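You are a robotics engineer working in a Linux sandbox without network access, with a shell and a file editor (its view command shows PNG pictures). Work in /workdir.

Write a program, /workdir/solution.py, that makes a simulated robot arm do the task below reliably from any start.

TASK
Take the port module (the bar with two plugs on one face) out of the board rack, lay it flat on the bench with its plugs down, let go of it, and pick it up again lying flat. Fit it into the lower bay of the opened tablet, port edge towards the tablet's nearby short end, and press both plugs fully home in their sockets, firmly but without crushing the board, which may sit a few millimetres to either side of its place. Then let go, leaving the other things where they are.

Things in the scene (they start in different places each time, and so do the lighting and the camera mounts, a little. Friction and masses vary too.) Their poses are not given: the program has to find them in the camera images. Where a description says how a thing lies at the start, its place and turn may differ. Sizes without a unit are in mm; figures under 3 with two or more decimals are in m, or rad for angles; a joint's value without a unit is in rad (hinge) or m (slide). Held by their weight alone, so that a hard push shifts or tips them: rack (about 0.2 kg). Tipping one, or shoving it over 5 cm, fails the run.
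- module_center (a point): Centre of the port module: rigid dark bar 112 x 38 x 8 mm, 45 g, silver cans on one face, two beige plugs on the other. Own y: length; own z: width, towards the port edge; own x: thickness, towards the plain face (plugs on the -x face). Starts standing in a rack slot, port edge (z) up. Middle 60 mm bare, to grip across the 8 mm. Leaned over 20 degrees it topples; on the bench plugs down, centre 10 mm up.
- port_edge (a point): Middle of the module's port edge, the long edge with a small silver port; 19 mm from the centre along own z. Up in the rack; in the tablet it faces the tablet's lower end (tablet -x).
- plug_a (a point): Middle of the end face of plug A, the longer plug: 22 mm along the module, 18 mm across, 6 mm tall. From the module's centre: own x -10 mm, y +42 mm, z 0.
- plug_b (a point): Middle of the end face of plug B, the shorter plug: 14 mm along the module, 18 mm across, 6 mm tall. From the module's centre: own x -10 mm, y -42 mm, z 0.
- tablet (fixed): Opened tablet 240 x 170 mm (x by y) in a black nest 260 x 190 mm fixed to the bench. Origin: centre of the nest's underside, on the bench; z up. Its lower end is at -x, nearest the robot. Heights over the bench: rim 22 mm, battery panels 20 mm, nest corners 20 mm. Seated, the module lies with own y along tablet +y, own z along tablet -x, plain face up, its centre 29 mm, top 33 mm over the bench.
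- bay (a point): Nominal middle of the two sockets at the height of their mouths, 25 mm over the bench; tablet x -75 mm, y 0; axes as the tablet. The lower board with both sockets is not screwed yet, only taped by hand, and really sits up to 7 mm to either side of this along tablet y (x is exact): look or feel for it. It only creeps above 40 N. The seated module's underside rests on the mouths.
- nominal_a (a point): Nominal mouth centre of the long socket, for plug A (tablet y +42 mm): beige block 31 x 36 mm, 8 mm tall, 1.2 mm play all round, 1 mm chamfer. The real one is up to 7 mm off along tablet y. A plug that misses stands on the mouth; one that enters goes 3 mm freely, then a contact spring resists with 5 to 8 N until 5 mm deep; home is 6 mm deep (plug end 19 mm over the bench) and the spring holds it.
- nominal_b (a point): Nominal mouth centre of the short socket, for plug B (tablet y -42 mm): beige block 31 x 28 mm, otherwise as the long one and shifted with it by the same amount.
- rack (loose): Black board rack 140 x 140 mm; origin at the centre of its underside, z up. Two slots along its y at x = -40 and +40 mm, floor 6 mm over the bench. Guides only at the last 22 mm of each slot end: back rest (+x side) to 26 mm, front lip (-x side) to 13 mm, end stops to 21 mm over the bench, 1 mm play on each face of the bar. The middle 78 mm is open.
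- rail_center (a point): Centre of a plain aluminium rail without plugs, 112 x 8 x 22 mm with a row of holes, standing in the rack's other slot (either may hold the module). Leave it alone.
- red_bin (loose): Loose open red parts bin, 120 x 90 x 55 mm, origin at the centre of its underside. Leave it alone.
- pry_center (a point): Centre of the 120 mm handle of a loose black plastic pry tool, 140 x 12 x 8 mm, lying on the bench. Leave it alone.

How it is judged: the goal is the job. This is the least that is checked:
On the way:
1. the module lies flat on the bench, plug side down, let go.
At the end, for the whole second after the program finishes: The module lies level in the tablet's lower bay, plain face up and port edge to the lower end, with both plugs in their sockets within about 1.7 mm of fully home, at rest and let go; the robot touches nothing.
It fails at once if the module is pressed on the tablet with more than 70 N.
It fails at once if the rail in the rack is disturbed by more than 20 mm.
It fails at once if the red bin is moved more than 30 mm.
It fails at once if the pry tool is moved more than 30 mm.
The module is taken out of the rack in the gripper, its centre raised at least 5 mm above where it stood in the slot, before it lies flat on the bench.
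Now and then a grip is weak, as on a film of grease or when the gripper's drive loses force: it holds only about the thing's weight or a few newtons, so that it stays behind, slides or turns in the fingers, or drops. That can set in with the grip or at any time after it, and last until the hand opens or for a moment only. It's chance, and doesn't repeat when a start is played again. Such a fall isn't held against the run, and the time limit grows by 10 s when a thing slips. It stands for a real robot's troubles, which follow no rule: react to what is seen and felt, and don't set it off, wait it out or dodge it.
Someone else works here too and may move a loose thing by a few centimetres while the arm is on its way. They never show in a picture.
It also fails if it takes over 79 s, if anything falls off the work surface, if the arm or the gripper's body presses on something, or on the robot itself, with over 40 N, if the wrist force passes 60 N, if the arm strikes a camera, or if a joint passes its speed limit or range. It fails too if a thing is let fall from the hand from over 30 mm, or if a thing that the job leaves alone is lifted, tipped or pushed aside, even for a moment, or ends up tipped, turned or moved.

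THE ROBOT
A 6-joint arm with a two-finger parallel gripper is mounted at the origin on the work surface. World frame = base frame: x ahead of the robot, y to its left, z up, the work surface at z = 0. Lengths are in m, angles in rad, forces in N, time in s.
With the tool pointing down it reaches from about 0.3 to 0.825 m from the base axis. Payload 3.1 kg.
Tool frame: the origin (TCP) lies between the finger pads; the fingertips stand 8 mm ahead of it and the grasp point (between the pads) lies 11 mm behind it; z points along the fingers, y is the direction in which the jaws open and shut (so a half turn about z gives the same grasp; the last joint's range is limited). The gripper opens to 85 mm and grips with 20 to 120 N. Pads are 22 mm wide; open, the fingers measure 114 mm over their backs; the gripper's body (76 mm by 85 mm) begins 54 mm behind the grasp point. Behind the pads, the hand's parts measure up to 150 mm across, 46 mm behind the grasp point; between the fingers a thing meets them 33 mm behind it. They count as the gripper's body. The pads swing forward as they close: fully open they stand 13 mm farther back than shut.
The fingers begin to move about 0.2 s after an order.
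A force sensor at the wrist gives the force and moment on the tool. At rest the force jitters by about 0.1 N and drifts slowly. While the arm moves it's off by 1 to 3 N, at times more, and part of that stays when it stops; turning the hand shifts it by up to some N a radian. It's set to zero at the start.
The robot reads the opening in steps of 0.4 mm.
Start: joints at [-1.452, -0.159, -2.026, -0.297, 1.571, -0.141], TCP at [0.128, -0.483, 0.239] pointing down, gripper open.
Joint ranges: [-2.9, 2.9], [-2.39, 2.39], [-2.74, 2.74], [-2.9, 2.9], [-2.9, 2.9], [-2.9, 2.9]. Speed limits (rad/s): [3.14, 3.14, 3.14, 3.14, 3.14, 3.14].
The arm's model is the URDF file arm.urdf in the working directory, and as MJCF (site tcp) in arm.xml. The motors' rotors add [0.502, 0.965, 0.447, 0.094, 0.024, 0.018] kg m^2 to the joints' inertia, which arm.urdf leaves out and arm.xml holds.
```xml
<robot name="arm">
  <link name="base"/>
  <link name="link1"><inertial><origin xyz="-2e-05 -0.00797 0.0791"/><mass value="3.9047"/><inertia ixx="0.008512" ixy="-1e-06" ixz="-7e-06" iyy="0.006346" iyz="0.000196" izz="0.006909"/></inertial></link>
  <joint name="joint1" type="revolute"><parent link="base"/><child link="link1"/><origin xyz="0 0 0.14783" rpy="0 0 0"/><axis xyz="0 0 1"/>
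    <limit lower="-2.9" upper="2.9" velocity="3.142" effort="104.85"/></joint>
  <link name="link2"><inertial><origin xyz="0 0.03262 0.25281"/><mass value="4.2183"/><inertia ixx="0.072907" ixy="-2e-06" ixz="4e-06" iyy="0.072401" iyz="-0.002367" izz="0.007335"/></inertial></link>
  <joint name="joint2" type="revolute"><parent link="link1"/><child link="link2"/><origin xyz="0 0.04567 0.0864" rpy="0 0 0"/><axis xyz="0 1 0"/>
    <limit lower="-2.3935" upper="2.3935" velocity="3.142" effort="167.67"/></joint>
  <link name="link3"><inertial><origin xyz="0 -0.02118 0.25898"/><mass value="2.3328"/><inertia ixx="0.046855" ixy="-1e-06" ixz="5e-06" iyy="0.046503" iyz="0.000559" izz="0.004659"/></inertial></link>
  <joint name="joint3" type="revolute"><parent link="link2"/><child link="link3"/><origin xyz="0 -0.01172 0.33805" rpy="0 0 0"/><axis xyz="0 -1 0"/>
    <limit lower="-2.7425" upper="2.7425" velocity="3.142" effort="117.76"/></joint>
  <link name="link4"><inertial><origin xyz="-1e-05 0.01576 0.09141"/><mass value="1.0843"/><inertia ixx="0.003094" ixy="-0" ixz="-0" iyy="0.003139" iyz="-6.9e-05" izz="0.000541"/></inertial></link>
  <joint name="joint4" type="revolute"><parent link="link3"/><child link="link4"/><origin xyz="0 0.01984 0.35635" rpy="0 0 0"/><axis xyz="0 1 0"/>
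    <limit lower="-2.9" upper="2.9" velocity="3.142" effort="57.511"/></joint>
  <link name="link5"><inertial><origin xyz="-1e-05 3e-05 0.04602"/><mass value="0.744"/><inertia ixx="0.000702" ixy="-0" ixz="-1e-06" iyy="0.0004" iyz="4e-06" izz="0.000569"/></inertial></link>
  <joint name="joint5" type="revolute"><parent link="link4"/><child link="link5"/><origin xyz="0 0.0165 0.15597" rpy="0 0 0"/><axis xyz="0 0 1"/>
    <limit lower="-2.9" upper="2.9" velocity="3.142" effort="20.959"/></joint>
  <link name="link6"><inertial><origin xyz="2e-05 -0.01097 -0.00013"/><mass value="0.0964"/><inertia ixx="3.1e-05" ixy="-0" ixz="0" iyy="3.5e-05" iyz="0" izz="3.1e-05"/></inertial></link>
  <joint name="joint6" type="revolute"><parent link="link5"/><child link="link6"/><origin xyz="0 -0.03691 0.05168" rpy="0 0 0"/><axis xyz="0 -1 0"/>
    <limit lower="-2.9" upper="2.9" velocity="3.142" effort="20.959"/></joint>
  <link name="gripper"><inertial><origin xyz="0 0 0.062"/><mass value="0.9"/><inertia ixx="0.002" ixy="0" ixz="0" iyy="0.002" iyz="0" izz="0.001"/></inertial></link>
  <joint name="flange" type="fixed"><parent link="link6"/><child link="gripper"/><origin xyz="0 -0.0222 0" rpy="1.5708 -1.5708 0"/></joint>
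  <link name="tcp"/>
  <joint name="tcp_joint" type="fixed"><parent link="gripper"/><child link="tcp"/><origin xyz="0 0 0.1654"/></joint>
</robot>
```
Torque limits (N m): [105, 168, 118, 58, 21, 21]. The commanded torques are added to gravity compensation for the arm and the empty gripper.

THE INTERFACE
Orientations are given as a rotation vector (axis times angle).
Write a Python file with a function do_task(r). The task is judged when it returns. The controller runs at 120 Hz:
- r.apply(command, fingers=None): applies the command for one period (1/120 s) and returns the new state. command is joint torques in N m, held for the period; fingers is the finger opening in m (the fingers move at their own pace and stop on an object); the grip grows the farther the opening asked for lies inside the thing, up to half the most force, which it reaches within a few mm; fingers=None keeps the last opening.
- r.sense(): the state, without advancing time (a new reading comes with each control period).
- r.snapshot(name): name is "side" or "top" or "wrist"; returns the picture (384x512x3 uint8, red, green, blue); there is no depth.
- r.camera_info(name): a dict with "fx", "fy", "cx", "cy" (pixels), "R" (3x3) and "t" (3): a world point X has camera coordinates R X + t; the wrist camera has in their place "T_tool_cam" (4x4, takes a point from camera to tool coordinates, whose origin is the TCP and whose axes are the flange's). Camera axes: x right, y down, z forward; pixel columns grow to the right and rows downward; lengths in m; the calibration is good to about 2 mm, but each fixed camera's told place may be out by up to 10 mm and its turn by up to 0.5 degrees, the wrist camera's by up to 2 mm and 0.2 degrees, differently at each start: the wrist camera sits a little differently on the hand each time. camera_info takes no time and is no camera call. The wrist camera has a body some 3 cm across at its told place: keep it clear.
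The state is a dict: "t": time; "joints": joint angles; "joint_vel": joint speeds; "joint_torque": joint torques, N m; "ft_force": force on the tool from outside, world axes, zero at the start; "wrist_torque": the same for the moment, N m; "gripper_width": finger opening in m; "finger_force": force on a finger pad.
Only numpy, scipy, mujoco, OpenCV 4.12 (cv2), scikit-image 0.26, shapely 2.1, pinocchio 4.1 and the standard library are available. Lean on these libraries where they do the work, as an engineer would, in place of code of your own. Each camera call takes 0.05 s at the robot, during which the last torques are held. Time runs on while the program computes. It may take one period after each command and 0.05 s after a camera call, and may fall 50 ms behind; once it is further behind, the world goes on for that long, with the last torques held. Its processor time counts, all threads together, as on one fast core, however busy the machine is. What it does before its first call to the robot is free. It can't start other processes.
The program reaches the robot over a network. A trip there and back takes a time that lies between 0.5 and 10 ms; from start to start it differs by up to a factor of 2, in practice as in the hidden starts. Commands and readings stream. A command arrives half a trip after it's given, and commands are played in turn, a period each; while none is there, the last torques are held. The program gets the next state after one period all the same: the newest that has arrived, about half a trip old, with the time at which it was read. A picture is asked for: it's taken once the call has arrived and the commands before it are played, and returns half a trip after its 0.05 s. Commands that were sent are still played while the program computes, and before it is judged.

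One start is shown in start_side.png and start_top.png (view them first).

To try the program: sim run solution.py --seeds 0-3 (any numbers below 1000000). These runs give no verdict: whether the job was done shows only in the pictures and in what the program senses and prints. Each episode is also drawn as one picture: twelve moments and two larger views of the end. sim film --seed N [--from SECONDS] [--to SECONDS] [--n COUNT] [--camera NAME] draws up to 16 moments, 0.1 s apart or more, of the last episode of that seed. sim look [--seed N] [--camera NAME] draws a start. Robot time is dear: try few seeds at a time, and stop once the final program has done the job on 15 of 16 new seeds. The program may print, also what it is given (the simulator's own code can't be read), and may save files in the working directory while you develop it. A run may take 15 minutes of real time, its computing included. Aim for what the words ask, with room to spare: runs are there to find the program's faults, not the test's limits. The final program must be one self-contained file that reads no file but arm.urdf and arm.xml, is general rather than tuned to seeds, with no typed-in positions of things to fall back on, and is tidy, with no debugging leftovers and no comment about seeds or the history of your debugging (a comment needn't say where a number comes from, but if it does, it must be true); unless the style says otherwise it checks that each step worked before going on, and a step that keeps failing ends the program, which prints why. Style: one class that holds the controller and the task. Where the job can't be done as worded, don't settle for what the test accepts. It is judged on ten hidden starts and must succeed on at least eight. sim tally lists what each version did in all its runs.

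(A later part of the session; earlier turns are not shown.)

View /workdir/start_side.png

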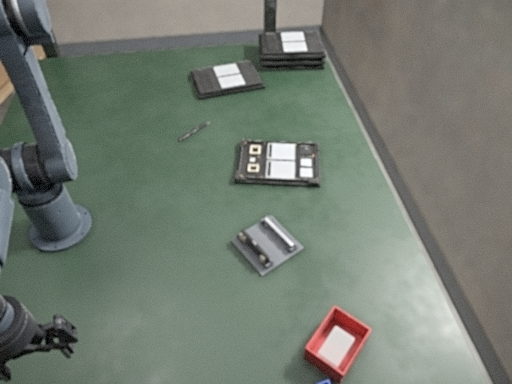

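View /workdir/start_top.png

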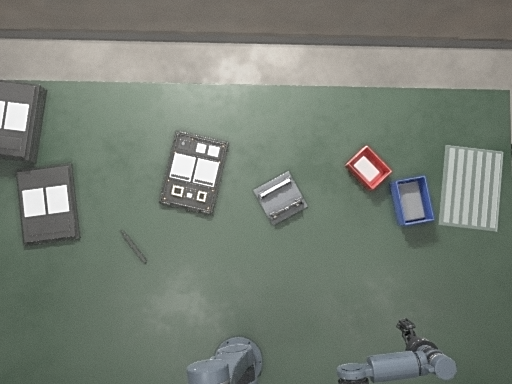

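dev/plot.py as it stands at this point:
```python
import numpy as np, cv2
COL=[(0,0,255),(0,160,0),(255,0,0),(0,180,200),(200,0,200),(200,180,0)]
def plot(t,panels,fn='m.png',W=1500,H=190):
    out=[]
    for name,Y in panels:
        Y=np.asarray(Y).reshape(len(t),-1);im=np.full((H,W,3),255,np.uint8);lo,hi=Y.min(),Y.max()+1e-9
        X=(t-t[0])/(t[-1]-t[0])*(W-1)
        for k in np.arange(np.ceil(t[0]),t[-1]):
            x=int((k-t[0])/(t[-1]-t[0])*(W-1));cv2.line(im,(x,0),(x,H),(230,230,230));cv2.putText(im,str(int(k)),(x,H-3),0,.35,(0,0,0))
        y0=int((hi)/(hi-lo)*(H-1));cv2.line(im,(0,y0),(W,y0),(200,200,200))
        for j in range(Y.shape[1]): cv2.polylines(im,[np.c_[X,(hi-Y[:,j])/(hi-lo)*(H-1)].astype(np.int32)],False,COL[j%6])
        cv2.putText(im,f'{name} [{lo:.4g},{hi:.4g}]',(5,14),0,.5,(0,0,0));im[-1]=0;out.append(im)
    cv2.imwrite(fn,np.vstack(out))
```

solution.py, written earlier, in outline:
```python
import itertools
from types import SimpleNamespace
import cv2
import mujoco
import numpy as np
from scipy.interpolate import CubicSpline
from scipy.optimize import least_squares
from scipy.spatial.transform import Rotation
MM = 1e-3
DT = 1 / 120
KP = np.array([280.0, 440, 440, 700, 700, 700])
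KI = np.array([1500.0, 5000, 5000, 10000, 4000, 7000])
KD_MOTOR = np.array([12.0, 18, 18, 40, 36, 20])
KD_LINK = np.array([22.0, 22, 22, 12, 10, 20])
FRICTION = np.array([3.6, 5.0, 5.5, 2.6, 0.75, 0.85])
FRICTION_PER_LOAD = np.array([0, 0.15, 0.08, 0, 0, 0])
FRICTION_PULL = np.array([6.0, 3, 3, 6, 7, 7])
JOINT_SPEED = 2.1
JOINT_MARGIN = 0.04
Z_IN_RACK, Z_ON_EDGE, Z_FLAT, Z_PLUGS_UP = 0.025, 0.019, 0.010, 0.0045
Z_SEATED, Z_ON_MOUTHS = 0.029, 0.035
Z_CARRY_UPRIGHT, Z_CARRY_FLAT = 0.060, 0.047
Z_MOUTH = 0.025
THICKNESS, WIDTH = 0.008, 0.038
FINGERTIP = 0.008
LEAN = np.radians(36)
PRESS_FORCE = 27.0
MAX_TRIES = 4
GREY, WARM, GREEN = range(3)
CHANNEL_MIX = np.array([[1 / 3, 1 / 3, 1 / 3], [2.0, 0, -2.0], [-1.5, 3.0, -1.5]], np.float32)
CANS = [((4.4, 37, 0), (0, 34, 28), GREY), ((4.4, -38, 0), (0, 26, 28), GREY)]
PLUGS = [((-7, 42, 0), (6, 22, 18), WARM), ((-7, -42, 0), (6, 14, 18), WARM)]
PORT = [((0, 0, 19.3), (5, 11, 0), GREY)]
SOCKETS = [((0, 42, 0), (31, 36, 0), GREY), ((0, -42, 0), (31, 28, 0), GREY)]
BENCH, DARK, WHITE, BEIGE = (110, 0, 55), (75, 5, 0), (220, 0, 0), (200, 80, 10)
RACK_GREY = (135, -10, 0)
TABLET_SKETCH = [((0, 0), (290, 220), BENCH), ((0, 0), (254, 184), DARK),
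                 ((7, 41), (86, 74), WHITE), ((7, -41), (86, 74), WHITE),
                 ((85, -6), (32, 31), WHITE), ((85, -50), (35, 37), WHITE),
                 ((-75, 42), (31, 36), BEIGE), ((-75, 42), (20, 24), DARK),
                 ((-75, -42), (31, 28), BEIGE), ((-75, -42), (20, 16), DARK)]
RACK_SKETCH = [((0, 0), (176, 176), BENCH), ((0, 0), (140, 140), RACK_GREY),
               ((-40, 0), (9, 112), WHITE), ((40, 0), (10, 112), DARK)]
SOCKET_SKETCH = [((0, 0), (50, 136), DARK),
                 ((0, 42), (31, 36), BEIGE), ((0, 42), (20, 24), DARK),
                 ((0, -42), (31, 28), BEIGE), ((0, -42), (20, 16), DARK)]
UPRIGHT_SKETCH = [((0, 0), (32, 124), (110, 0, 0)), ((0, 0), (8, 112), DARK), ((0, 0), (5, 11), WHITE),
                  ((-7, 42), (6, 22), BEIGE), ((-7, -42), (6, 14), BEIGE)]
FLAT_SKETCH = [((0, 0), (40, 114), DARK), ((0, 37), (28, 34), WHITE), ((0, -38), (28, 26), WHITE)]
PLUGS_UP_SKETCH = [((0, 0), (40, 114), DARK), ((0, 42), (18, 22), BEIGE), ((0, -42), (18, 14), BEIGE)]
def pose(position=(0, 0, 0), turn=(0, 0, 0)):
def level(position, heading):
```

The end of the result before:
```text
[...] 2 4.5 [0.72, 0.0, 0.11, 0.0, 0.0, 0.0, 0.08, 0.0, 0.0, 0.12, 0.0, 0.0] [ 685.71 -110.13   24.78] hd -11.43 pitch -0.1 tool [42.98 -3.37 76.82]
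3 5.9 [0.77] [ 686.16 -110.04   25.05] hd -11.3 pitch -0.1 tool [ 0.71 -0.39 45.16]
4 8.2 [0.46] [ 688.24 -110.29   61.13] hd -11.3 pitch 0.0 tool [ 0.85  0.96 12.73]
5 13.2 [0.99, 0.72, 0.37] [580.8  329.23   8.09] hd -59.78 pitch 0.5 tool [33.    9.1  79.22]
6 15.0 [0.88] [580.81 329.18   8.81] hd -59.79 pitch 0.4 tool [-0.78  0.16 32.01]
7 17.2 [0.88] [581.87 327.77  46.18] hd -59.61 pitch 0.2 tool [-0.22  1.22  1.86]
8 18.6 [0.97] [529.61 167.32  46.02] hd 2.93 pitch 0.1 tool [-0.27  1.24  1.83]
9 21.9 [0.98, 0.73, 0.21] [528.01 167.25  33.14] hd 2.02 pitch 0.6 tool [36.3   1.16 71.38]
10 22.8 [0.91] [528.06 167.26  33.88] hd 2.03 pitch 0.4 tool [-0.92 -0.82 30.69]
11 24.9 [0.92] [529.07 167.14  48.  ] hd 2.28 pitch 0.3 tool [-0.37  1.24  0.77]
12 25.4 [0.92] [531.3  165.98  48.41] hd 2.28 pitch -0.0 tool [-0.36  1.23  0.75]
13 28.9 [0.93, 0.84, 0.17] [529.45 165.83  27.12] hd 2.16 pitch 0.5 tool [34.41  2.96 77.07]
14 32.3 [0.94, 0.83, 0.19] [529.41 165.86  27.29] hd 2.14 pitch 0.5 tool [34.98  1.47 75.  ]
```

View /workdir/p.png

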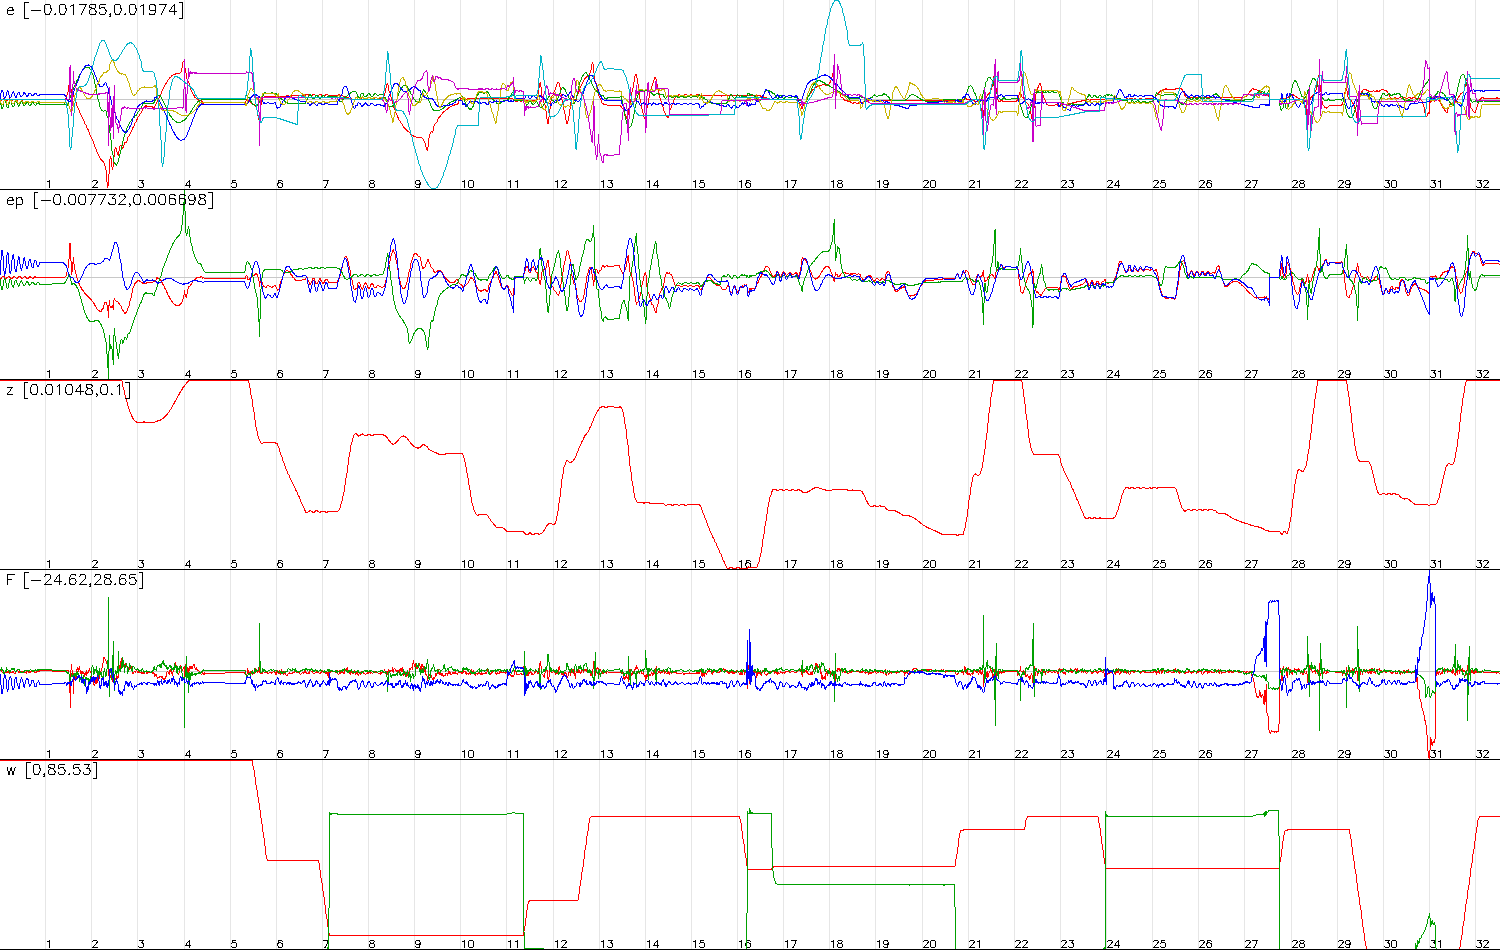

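```bash
cd /workdir; ls dev/runs; cat > dev/up.py <<'E'
import sys,glob,os,pickle;sys.path[:0]=['.','dev']
from solution import *
rows=[]
for fn in sorted(glob.glob('dev/runs/*.pkl'),key=os.path.getmtime)[-int(sys.argv[1]):]:
  D=pickle.load(open(fn,'rb'));out=[]
  for i,v in enumerate(D['views']):
    F=[f for f in D['fits'] if f[0]==i and len(f[2])>=3]
    if not F or max(f[5] for f in F)<.2: continue
    _,st,marks,fr,f,s=max(F,key=lambda f:f[5]);V=SimpleNamespace(**v);p=project(V,transform(f,outline(marks,transform(np.linalg.inv(f),V.eye))[0]))
    c=p.mean(0).astype(int);x0=max(c[0]-30,0);y0=int(np.clip(c[1]-120,0,124));im=cv2.resize(v['im'][y0:y0+260,x0:x0+50,::-1].copy(),None,fx=4,fy=4,interpolation=cv2.INTER_CUBIC)
    for u in p: cv2.circle(im,tuple(((u-(x0,y0)+.5)*4).astype(int).tolist()),1,(0,0,255),-1)
    cv2.putText(im,f'{s:.2f}',(3,15),0,.5,(0,255,255));rows.append(im)
cv2.imwrite('m.png',np.hstack(rows[-10:]))
E
python dev/up.py 3; python -c "
import sys,pickle;sys.path[:0]=['.','dev']
from plot import *
from solution import *
D=pickle.load(open('dev/runs/78547_18160.pkl','rb'));L=D['log'];L=L[(L[:,0]>25.5)&(L[:,0]<31.6)]
m=ModuleFitter.__new__(ModuleFitter);m.model=mujoco.MjModel.from_xml_path('arm.xml');m.data=mujoco.MjData(m.model)
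pr=np.array([m.forward(q)[:3,3] for q in L[:,1:7]]);pm=np.array([m.forward(q)[:3,3] for q in L[:,7:13]])
plot(L[:,0],[('e',(L[:,1:7]-L[:,7:13])[:,:4]),('ep',pr-pm),('z',np.minimum(np.c_[pm[:,2],pr[:,2]],.05)),('F',L[:,13:16])],'p.png',H=260)"
```

View /workdir/m.png

View /workdir/p.png

```text
78547_18097.pkl
78547_18147.pkl
78547_18150.pkl
78547_18160.pkl
```

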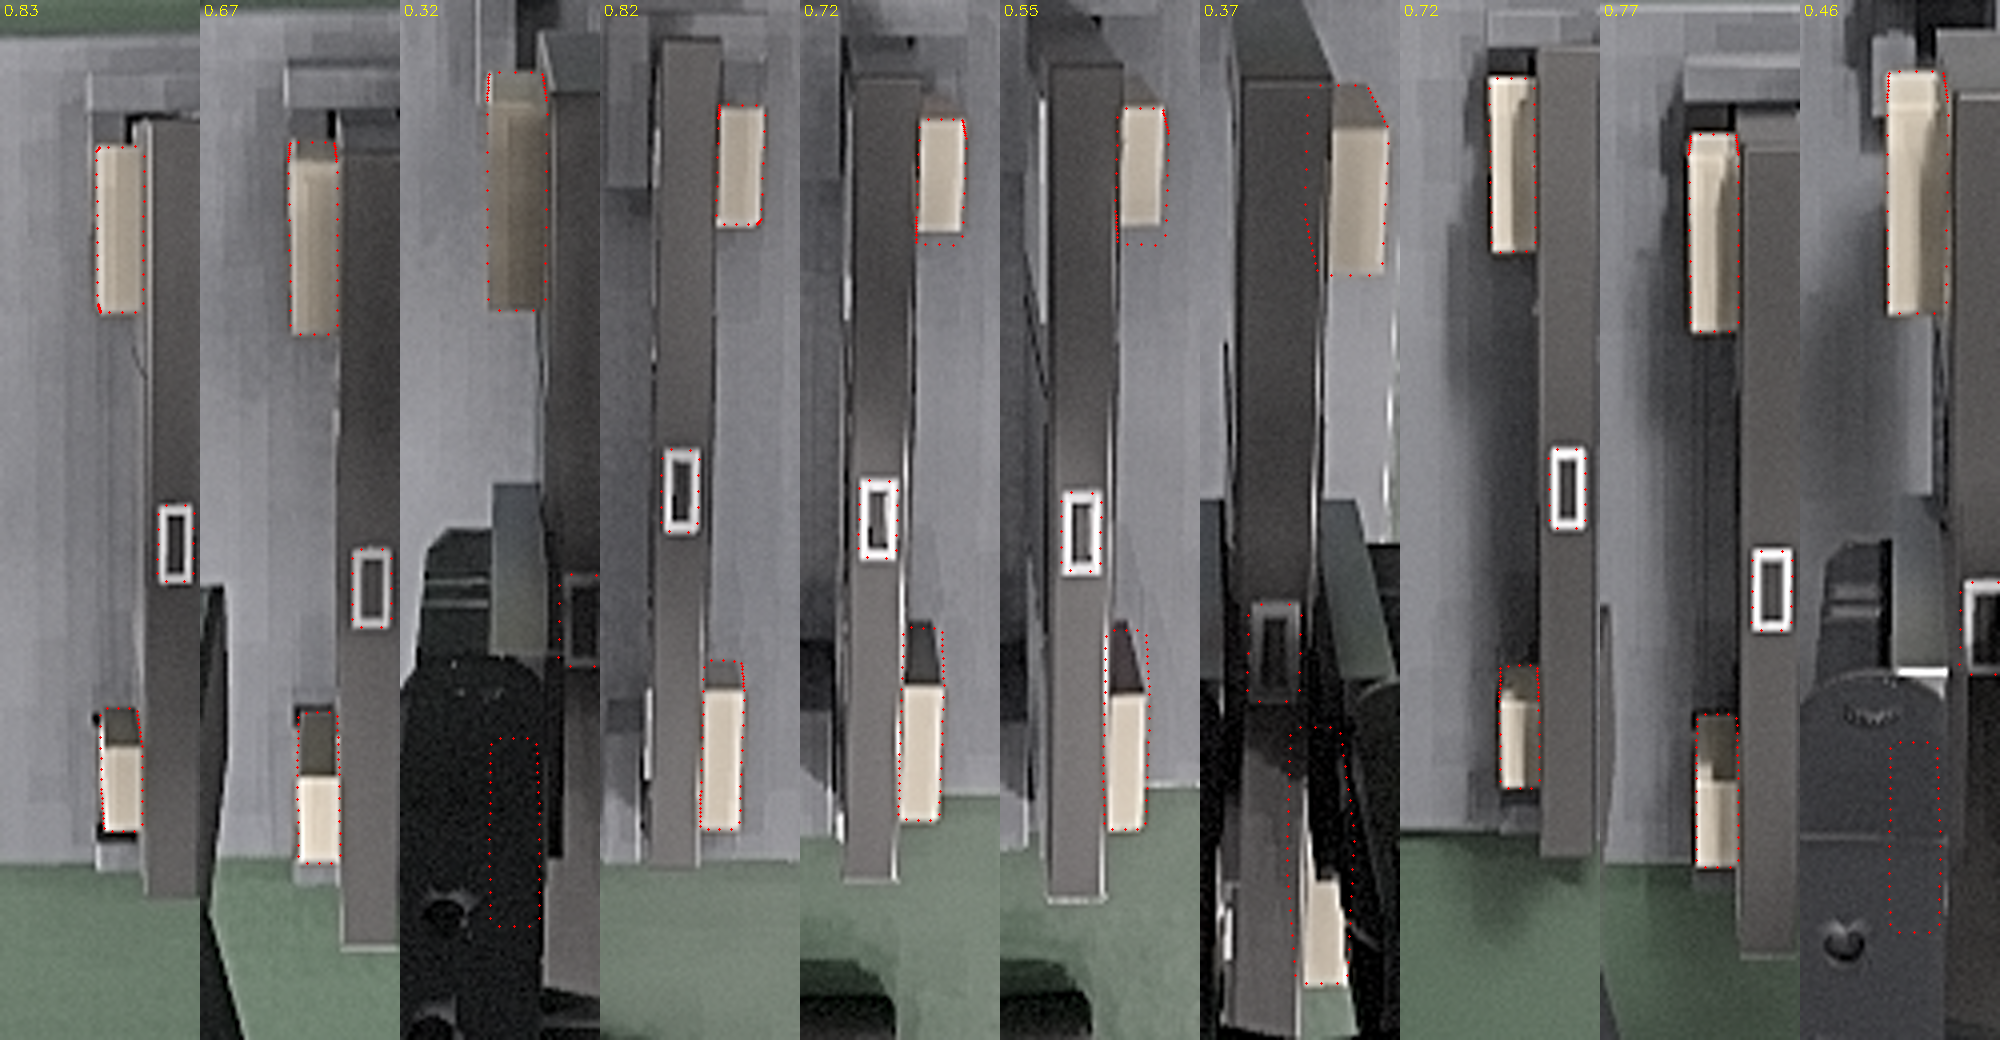

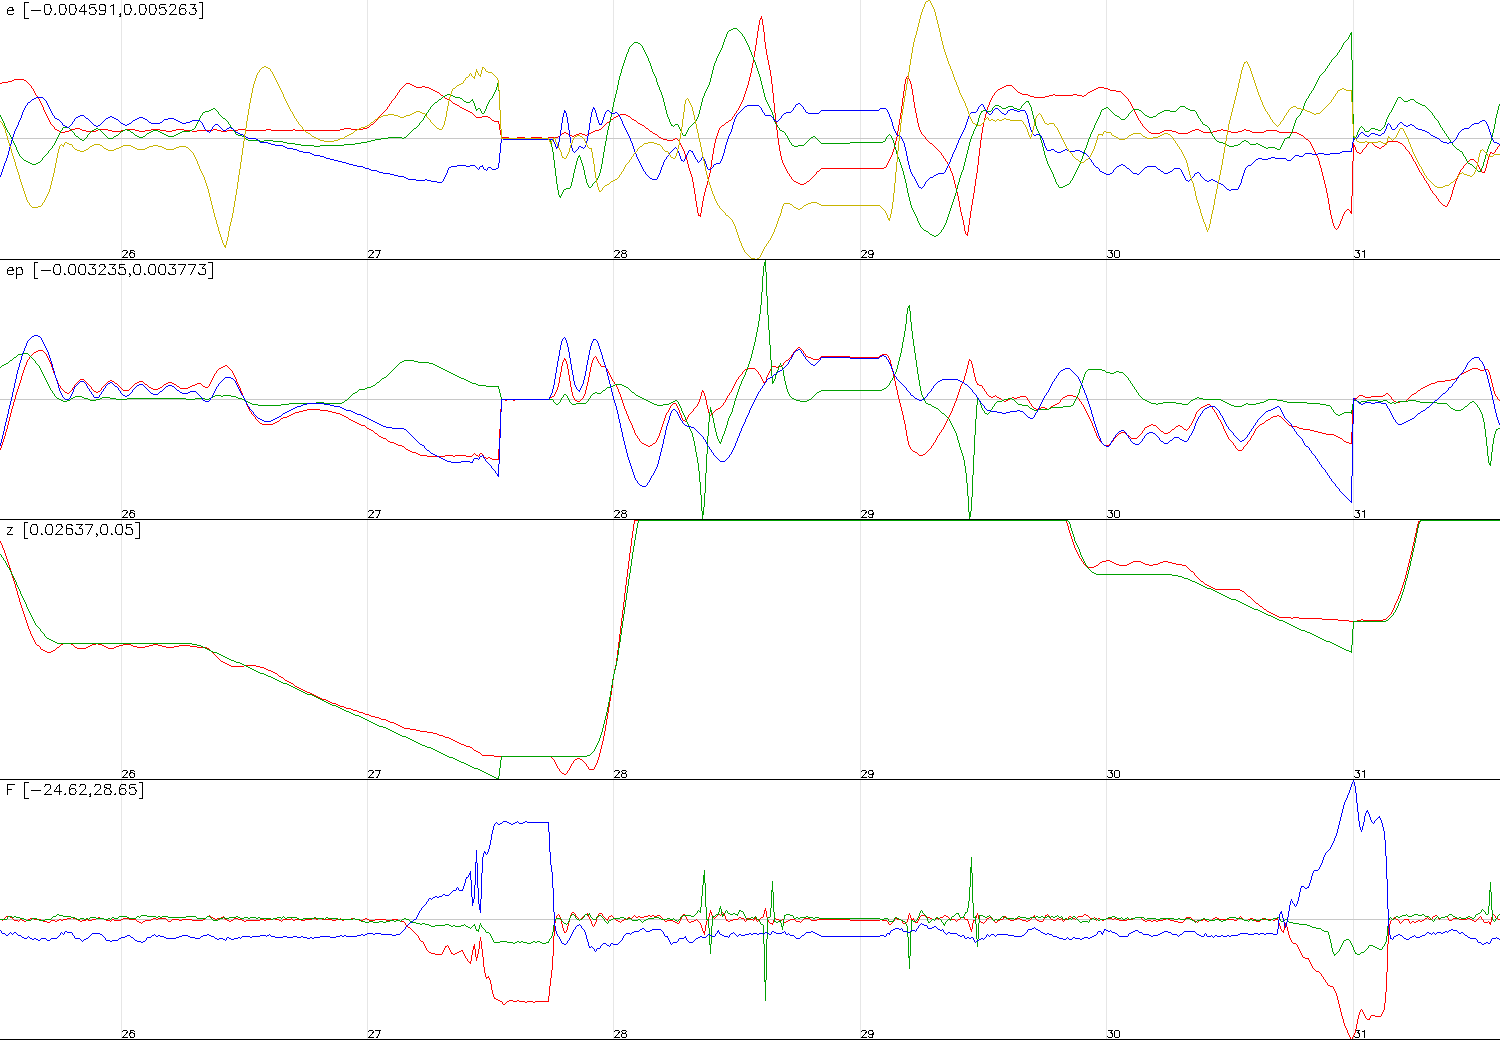

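```bash
cd /workdir; cat > dev/ctl.py <<'E'

import pickle,time
class T(ModuleFitter):
    var=0; scale=np.ones(6); log=[]
    def tick(self, joints, speed=np.zeros(6), acceleration=np.zeros(6)):
        model, data, before = self.model, self.data, self.state
        data.qpos[:], data.qvel[:] = before["joints"], 0
        mujoco.mj_forward(model, data); gravity = data.qfrc_bias.copy(); data.qvel[:] = speed; mujoco.mj_forward(model, data)
        mass = np.zeros((6, 6)); mujoco.mj_fullM(model, data, mass)
        inertia = 1 / np.diag(np.linalg.inv(mass))
        friction = FRICTION + FRICTION_PER_LOAD * np.abs(gravity)
        error = joints - before["joints"]; V=self.var
        dead=(error - np.clip(error, -2e-4, 2e-4))
        self.integral += inertia * KI * dead * DT
        if V>=2:
            stuck=(np.abs(before['joint_vel'])<.004)&(np.abs(speed)>1e-5)&(error*speed>0)
            self.integral += stuck*friction*np.clip(error/5e-4,-1,1)*DT*(2.5 if V==2 else 5)*np.array([0,1,1,1,0,0])
        self.integral = np.clip(self.integral, -friction, friction)
        feedback = KP * error + KD_MOTOR * (speed - before["joint_vel"]) + KD_LINK * (speed - self.link_speed)
        if V==0: ff=friction * np.tanh((speed + FRICTION_PULL * error) / 0.008)
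        else: ff=friction*np.array([1,1.1,1.15,1.1,1,1])*np.tanh(speed/np.array([.008,.001,.001,.002,.008,.008])+FRICTION_PULL*error/.008)
        torque = mass @ acceleration + data.qfrc_bias - gravity + inertia * feedback + self.integral + ff
        self.reference = joints
        self.state = self.robot.apply(torque, self.opening)
        elapsed = self.state["t"] - before["t"]
        if elapsed > DT / 2: self.link_speed = (self.state["joints"] - before["joints"]) / elapsed
        self.log.append(np.r_[before['t'],joints,before['joints'],speed,before['joint_vel'],torque-(mass @ acceleration + data.qfrc_bias - gravity),gravity,(self.forward(joints)-self.forward(before['joints']))[:3,3]])
def do_task(r):
    f=T(r)
    for rad in (.45,.55,.68):
        P=level((rad,0,.14),np.pi/2)@TOOL_DOWN
        f.move(P)
        for V in range(4):
            f.var=V;res=[]
            for sp in (.008,.016):
                f.move(raised(P,0));f.move(raised(P,-.01));f.settle();n=len(f.log);f.feel(raised(P,-.022),sp,99);E=np.array(f.log[n+25:])[:,-3:]*1e3
                res.append((np.abs(E[:,0]).max().round(2),E[:,0].mean().round(2),np.abs(E[:,2]).max().round(2)))
            print(rad,V,np.array(res).tolist())
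    pickle.dump(np.array(f.log),open('dev/ctl_%d.pkl'%(r.sense()['joints'][5]*1e6%1000),'wb'))
E
cat solution.py dev/ctl.py > dev/run.py; sim run dev/run.py --seeds 3-4
cat > dev/cal.py <<'E'
import sys,glob,os,pickle;sys.path[:0]=['.','dev']
from solution import *
np.set_printoptions(precision=2,suppress=True,linewidth=170)
def edge(p,x,x0,sg,w=1.5):
    g=np.gradient(p)*sg;k=np.abs(x-x0)<w;i=np.flatnonzero(k)[g[k].argmax()];return x[i] if g[i]>.15 else np.nan
tiles=[]
for fn in sorted(glob.glob('dev/runs/*.pkl')):
  D=pickle.load(open(fn,'rb'));print(fn)
  for i,v in enumerate(D['views']):
    F=[f for f in D['fits'] if f[0]==i and len(f[2])==2 and f[5]>.85]
    if not F: continue
    _,st,marks,fr,f,s=max(F,key=lambda f:f[5]);V=SimpleNamespace(**v);V.image=cv2.GaussianBlur(v['im'].astype(np.float32),(0,0),.7)
    sock=marks[0][0][0]==0
    fr=f if sock else f@np.linalg.inv(FLAT.attitude)@pose((0,0,.004))
    im=from_above(V,fr,(.025,.066),1e-4);im=cv2.GaussianBlur(im,(0,0),2).mean(2);x=np.arange(im.shape[1])*.1-25;y=np.arange(im.shape[0])*.1-66
    py=im[:,150:350].mean(1)
    if sock:
        print(' sock',np.array([edge(py,y,a,b) for a,b in((-56,1),(-28,-1),(24,1),(60,-1))]+[edge(im[r-80:r+80].mean(0),x,a,b) for r in(240,1080) for a,b in((-15.5,1),(15.5,-1),(-11,-1),(11,1))]))
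    else:
        print(' cans',(np.linalg.inv(f)@np.r_[V.eye,1])[:2]*1e3,np.array([edge(py,y,a,b) for a,b in((-51,1),(-25,-1),(20,1),(54,-1))]+[edge(im[r-80:r+80].mean(0),x,a,b) for r in(280,1030) for a,b in((-14,1),(14,-1))]))
        if len(tiles)<40: tiles.append(from_above(SimpleNamespace(P=V.P,image=v['im'][:,:,::-1].copy()),fr,(.024,.066),1.25e-4))
for t in tiles:
    for yy in(-56,56): cv2.line(t,(0,int((yy+66)*8)),(90,int((yy+66)*8)),(0,0,255))
    for xx in(-19,19): cv2.line(t,(int((xx+24)*8),0),(int((xx+24)*8),130),(0,0,255))
cv2.imwrite('m.png',np.hstack([tiles[k] for k in(0,4,6,10,12)]))
E
python dev/cal.py
```

View /workdir/m.png

```text
seed 3: ran (55.43 s)
  peaks (forces smoothed over 0.04 s; joint_speed as a share of its limit): {'wrist_N': 6.3, 'joint_speed': 0.5}
  printed:
    0.45 0 [[0.44, -0.1, 0.65], [0.64, 0.01, 1.05]]
    0.45 1 [[0.35, 0.0, 0.5], [0.26, 0.06, 0.33]]
    0.45 2 [[0.59, -0.01, 0.89], [0.28, 0.04, 0.5]]
    0.45 3 [[0.54, -0.03, 0.81], [0.3, 0.06, 0.45]]
    0.55 0 [[1.12, -0.17, 1.32], [0.66, -0.02, 1.21]]
    0.55 1 [[0.39, 0.01, 0.54], [0.29, 0.07, 0.36]]
    0.55 2 [[0.86, 0.22, 0.99], [0.59, 0.07, 0.87]]
    0.55 3 [[1.22, 0.06, 1.3], [0.5, 0.06, 0.59]]
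    0.68 0 [[1.02, -0.21, 1.4], [0.77, -0.04, 1.66]]
    0.68 1 [[0.84, 0.01, 0.82], [0.43, 0.04, 0.68]]
    0.68 2 [[1.08, 0.12, 1.29], [0.72, 0.09, 1.27]]
    0.68 3 [[1.1, 0.02, 1.37], [0.79, 0.11, 1.57]]
seed 4: ran (55.36 s)
  peaks (forces smoothed over 0.04 s; joint_speed as a share of its limit): {'wrist_N': 6.29, 'joint_speed': 0.5}
  printed:
    0.45 0 [[0.44, -0.1, 0.68], [0.66, -0.0, 1.06]]
    0.45 1 [[0.36, -0.0, 0.51], [0.26, 0.05, 0.32]]
    0.45 2 [[0.65, -0.01, 0.96], [0.25, 0.03, 0.46]]
    0.45 3 [[0.75, -0.02, 0.9], [0.28, 0.04, 0.56]]
    0.55 0 [[1.15, -0.17, 1.33], [0.62, -0.03, 1.11]]
    0.55 1 [[0.37, 0.02, 0.52], [0.27, 0.07, 0.33]]
    0.55 2 [[0.81, 0.22, 0.94], [0.58, 0.06, 0.87]]
    0.55 3 [[1.19, 0.06, 1.3], [0.44, 0.06, 0.58]]
    0.68 0 [[1.07, -0.22, 1.35], [0.77, -0.05, 1.65]]
    0.68 1 [[0.8, 0.02, 0.78], [0.42, 0.04, 0.69]]
    0.68 2 [[1.06, 0.13, 1.32], [0.55, 0.05, 1.02]]
    0.68 3 [[1.17, -0.0, 1.44], [0.82, 0.12, 1.59]]
seed 3 drawn, picture: /workdir/pics/film_10_3.png
seed 4 drawn, picture: /workdir/pics/film_10_4.png
2 run
dev/runs/78547_18097.pkl
 sock [-56.1 -27.8  23.6  60.2 -15.5  15.4 -10.5   9.6 -15.6  15.5 -10.5   9.8]
 cans [212.9   49.44] [-51.2 -24.6  19.6  54.  -14.1  14.1 -14.1  14.1]
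 cans [165.47  82.66] [-51.6 -24.5  19.6  54.  -14.2  14.2 -13.9  14. ]
 cans [135.97  81.84] [-51.5 -24.7  19.6  53.9 -14.1  14.2 -14.   14.1]
 cans [135.84  81.7 ] [-51.6 -24.7  19.5  54.  -14.1  14.1 -14.   14.1]
 cans [210.03  48.9 ] [-51.5 -24.3  19.6  54.1 -14.1  14.2 -13.9  14.1]
 cans [209.03  47.97] [-51.4 -24.3  19.8  54.1 -14.3  14.2 -14.   14. ]
dev/runs/78547_18147.pkl
 sock [-56.1 -27.8  23.7  60.1 -15.5  15.5 -10.4  10.7 -15.4  15.5 -10.3   9.6]
 cans [212.33  49.05] [-51.5 -24.7  19.6  54.1 -14.2  14.2 -14.1  14. ]
 cans [167.62  82.73] [-51.4 -24.8  19.7  54.  -14.   14.1 -13.9  14. ]
 cans [138.12  81.7 ] [-51.6 -25.   19.6  53.9 -14.1  14.1 -14.   14.1]
 cans [137.78  81.78] [-51.6 -24.6  19.6  53.9 -14.2  14.2 -14.   14. ]
 cans [209.85  48.15] [-51.4 -24.7  19.6  54.1 -14.1  14.2 -14.   14.1]
 cans [209.32  46.62] [-51.5 -24.5  19.7  54.1 -14.2  14.2 -13.9  14.1]
dev/runs/78547_18150.pkl
 sock [-56.1 -27.8  23.7  60.  -15.4  15.4 -10.7  10.1 -15.5  15.4 -10.7  10. ]
 sock [-56.1 -27.7  23.7  60.2 -15.4  15.6 -10.7  10.2 -15.5  15.5 -10.8  10.2]
 cans [212.22 -44.09] [-51.1 -24.8  19.7  54.4 -14.1  14.1 -14.1  14.1]
 cans [164.9  -82.88] [-50.9 -24.6  19.6  54.3 -14.1  14.1 -14.1  14. ]
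 cans [134.64 -82.35] [-51.  -24.6  19.8  54.5 -14.1  14.1 -14.1  14.1]
 cans [134.63 -82.39] [-51.  -24.6  19.8  54.5 -14.1  14.1 -14.1  14.1]
 cans [211.19 -49.23] [-51.1 -24.7  19.7  54.3 -14.1  14.2 -14.   14.1]
 cans [208.99 -49.15] [-51.1 -24.5  19.6  54.4 -14.1  14.2 -14.1  14.1]
dev/runs/78547_18160.pkl
 sock [-56.  -27.9  23.7  60.1 -15.5  15.5 -10.1  10.8 -15.5  15.5  -9.9  10.7]
 cans [212.69  49.32] [-51.5 -24.5  19.8  54.  -14.   14.2 -14.1  14.1]
 cans [165.09  82.69] [-51.5 -24.5  19.6  54.  -14.1  14.2 -14.   14.1]
 cans [135.19  81.52] [-51.7 -24.5  19.6  54.  -14.2  14.2 -14.   14.1]
 cans [135.19  81.51] [-51.6 -24.8  19.6  54.  -14.1  14.2 -14.   14.1]
 cans [204.29  47.49] [-51.3 -24.5  19.8  54.  -14.3  14.2 -14.1  14. ]
 cans [164.39  81.28] [-51.4 -24.6  19.6  54.  -14.2  14.2 -14.   14. ]
 cans [134.41  81.13] [-51.5 -24.8  19.7  54.  -14.2  14.2 -14.   14. ]
 cans [134.37  81.17] [-51.5 -24.8  19.7  54.  -14.2  14.2 -14.   14. ]
 cans [210.02  49.25] [-51.4 -24.6  19.8  54.1 -14.   14.2 -14.   14. ]
 cans [208.07  47.9 ] [-51.5 -24.4  19.6  54.  -14.3  14.2 -14.1  14.1]
```

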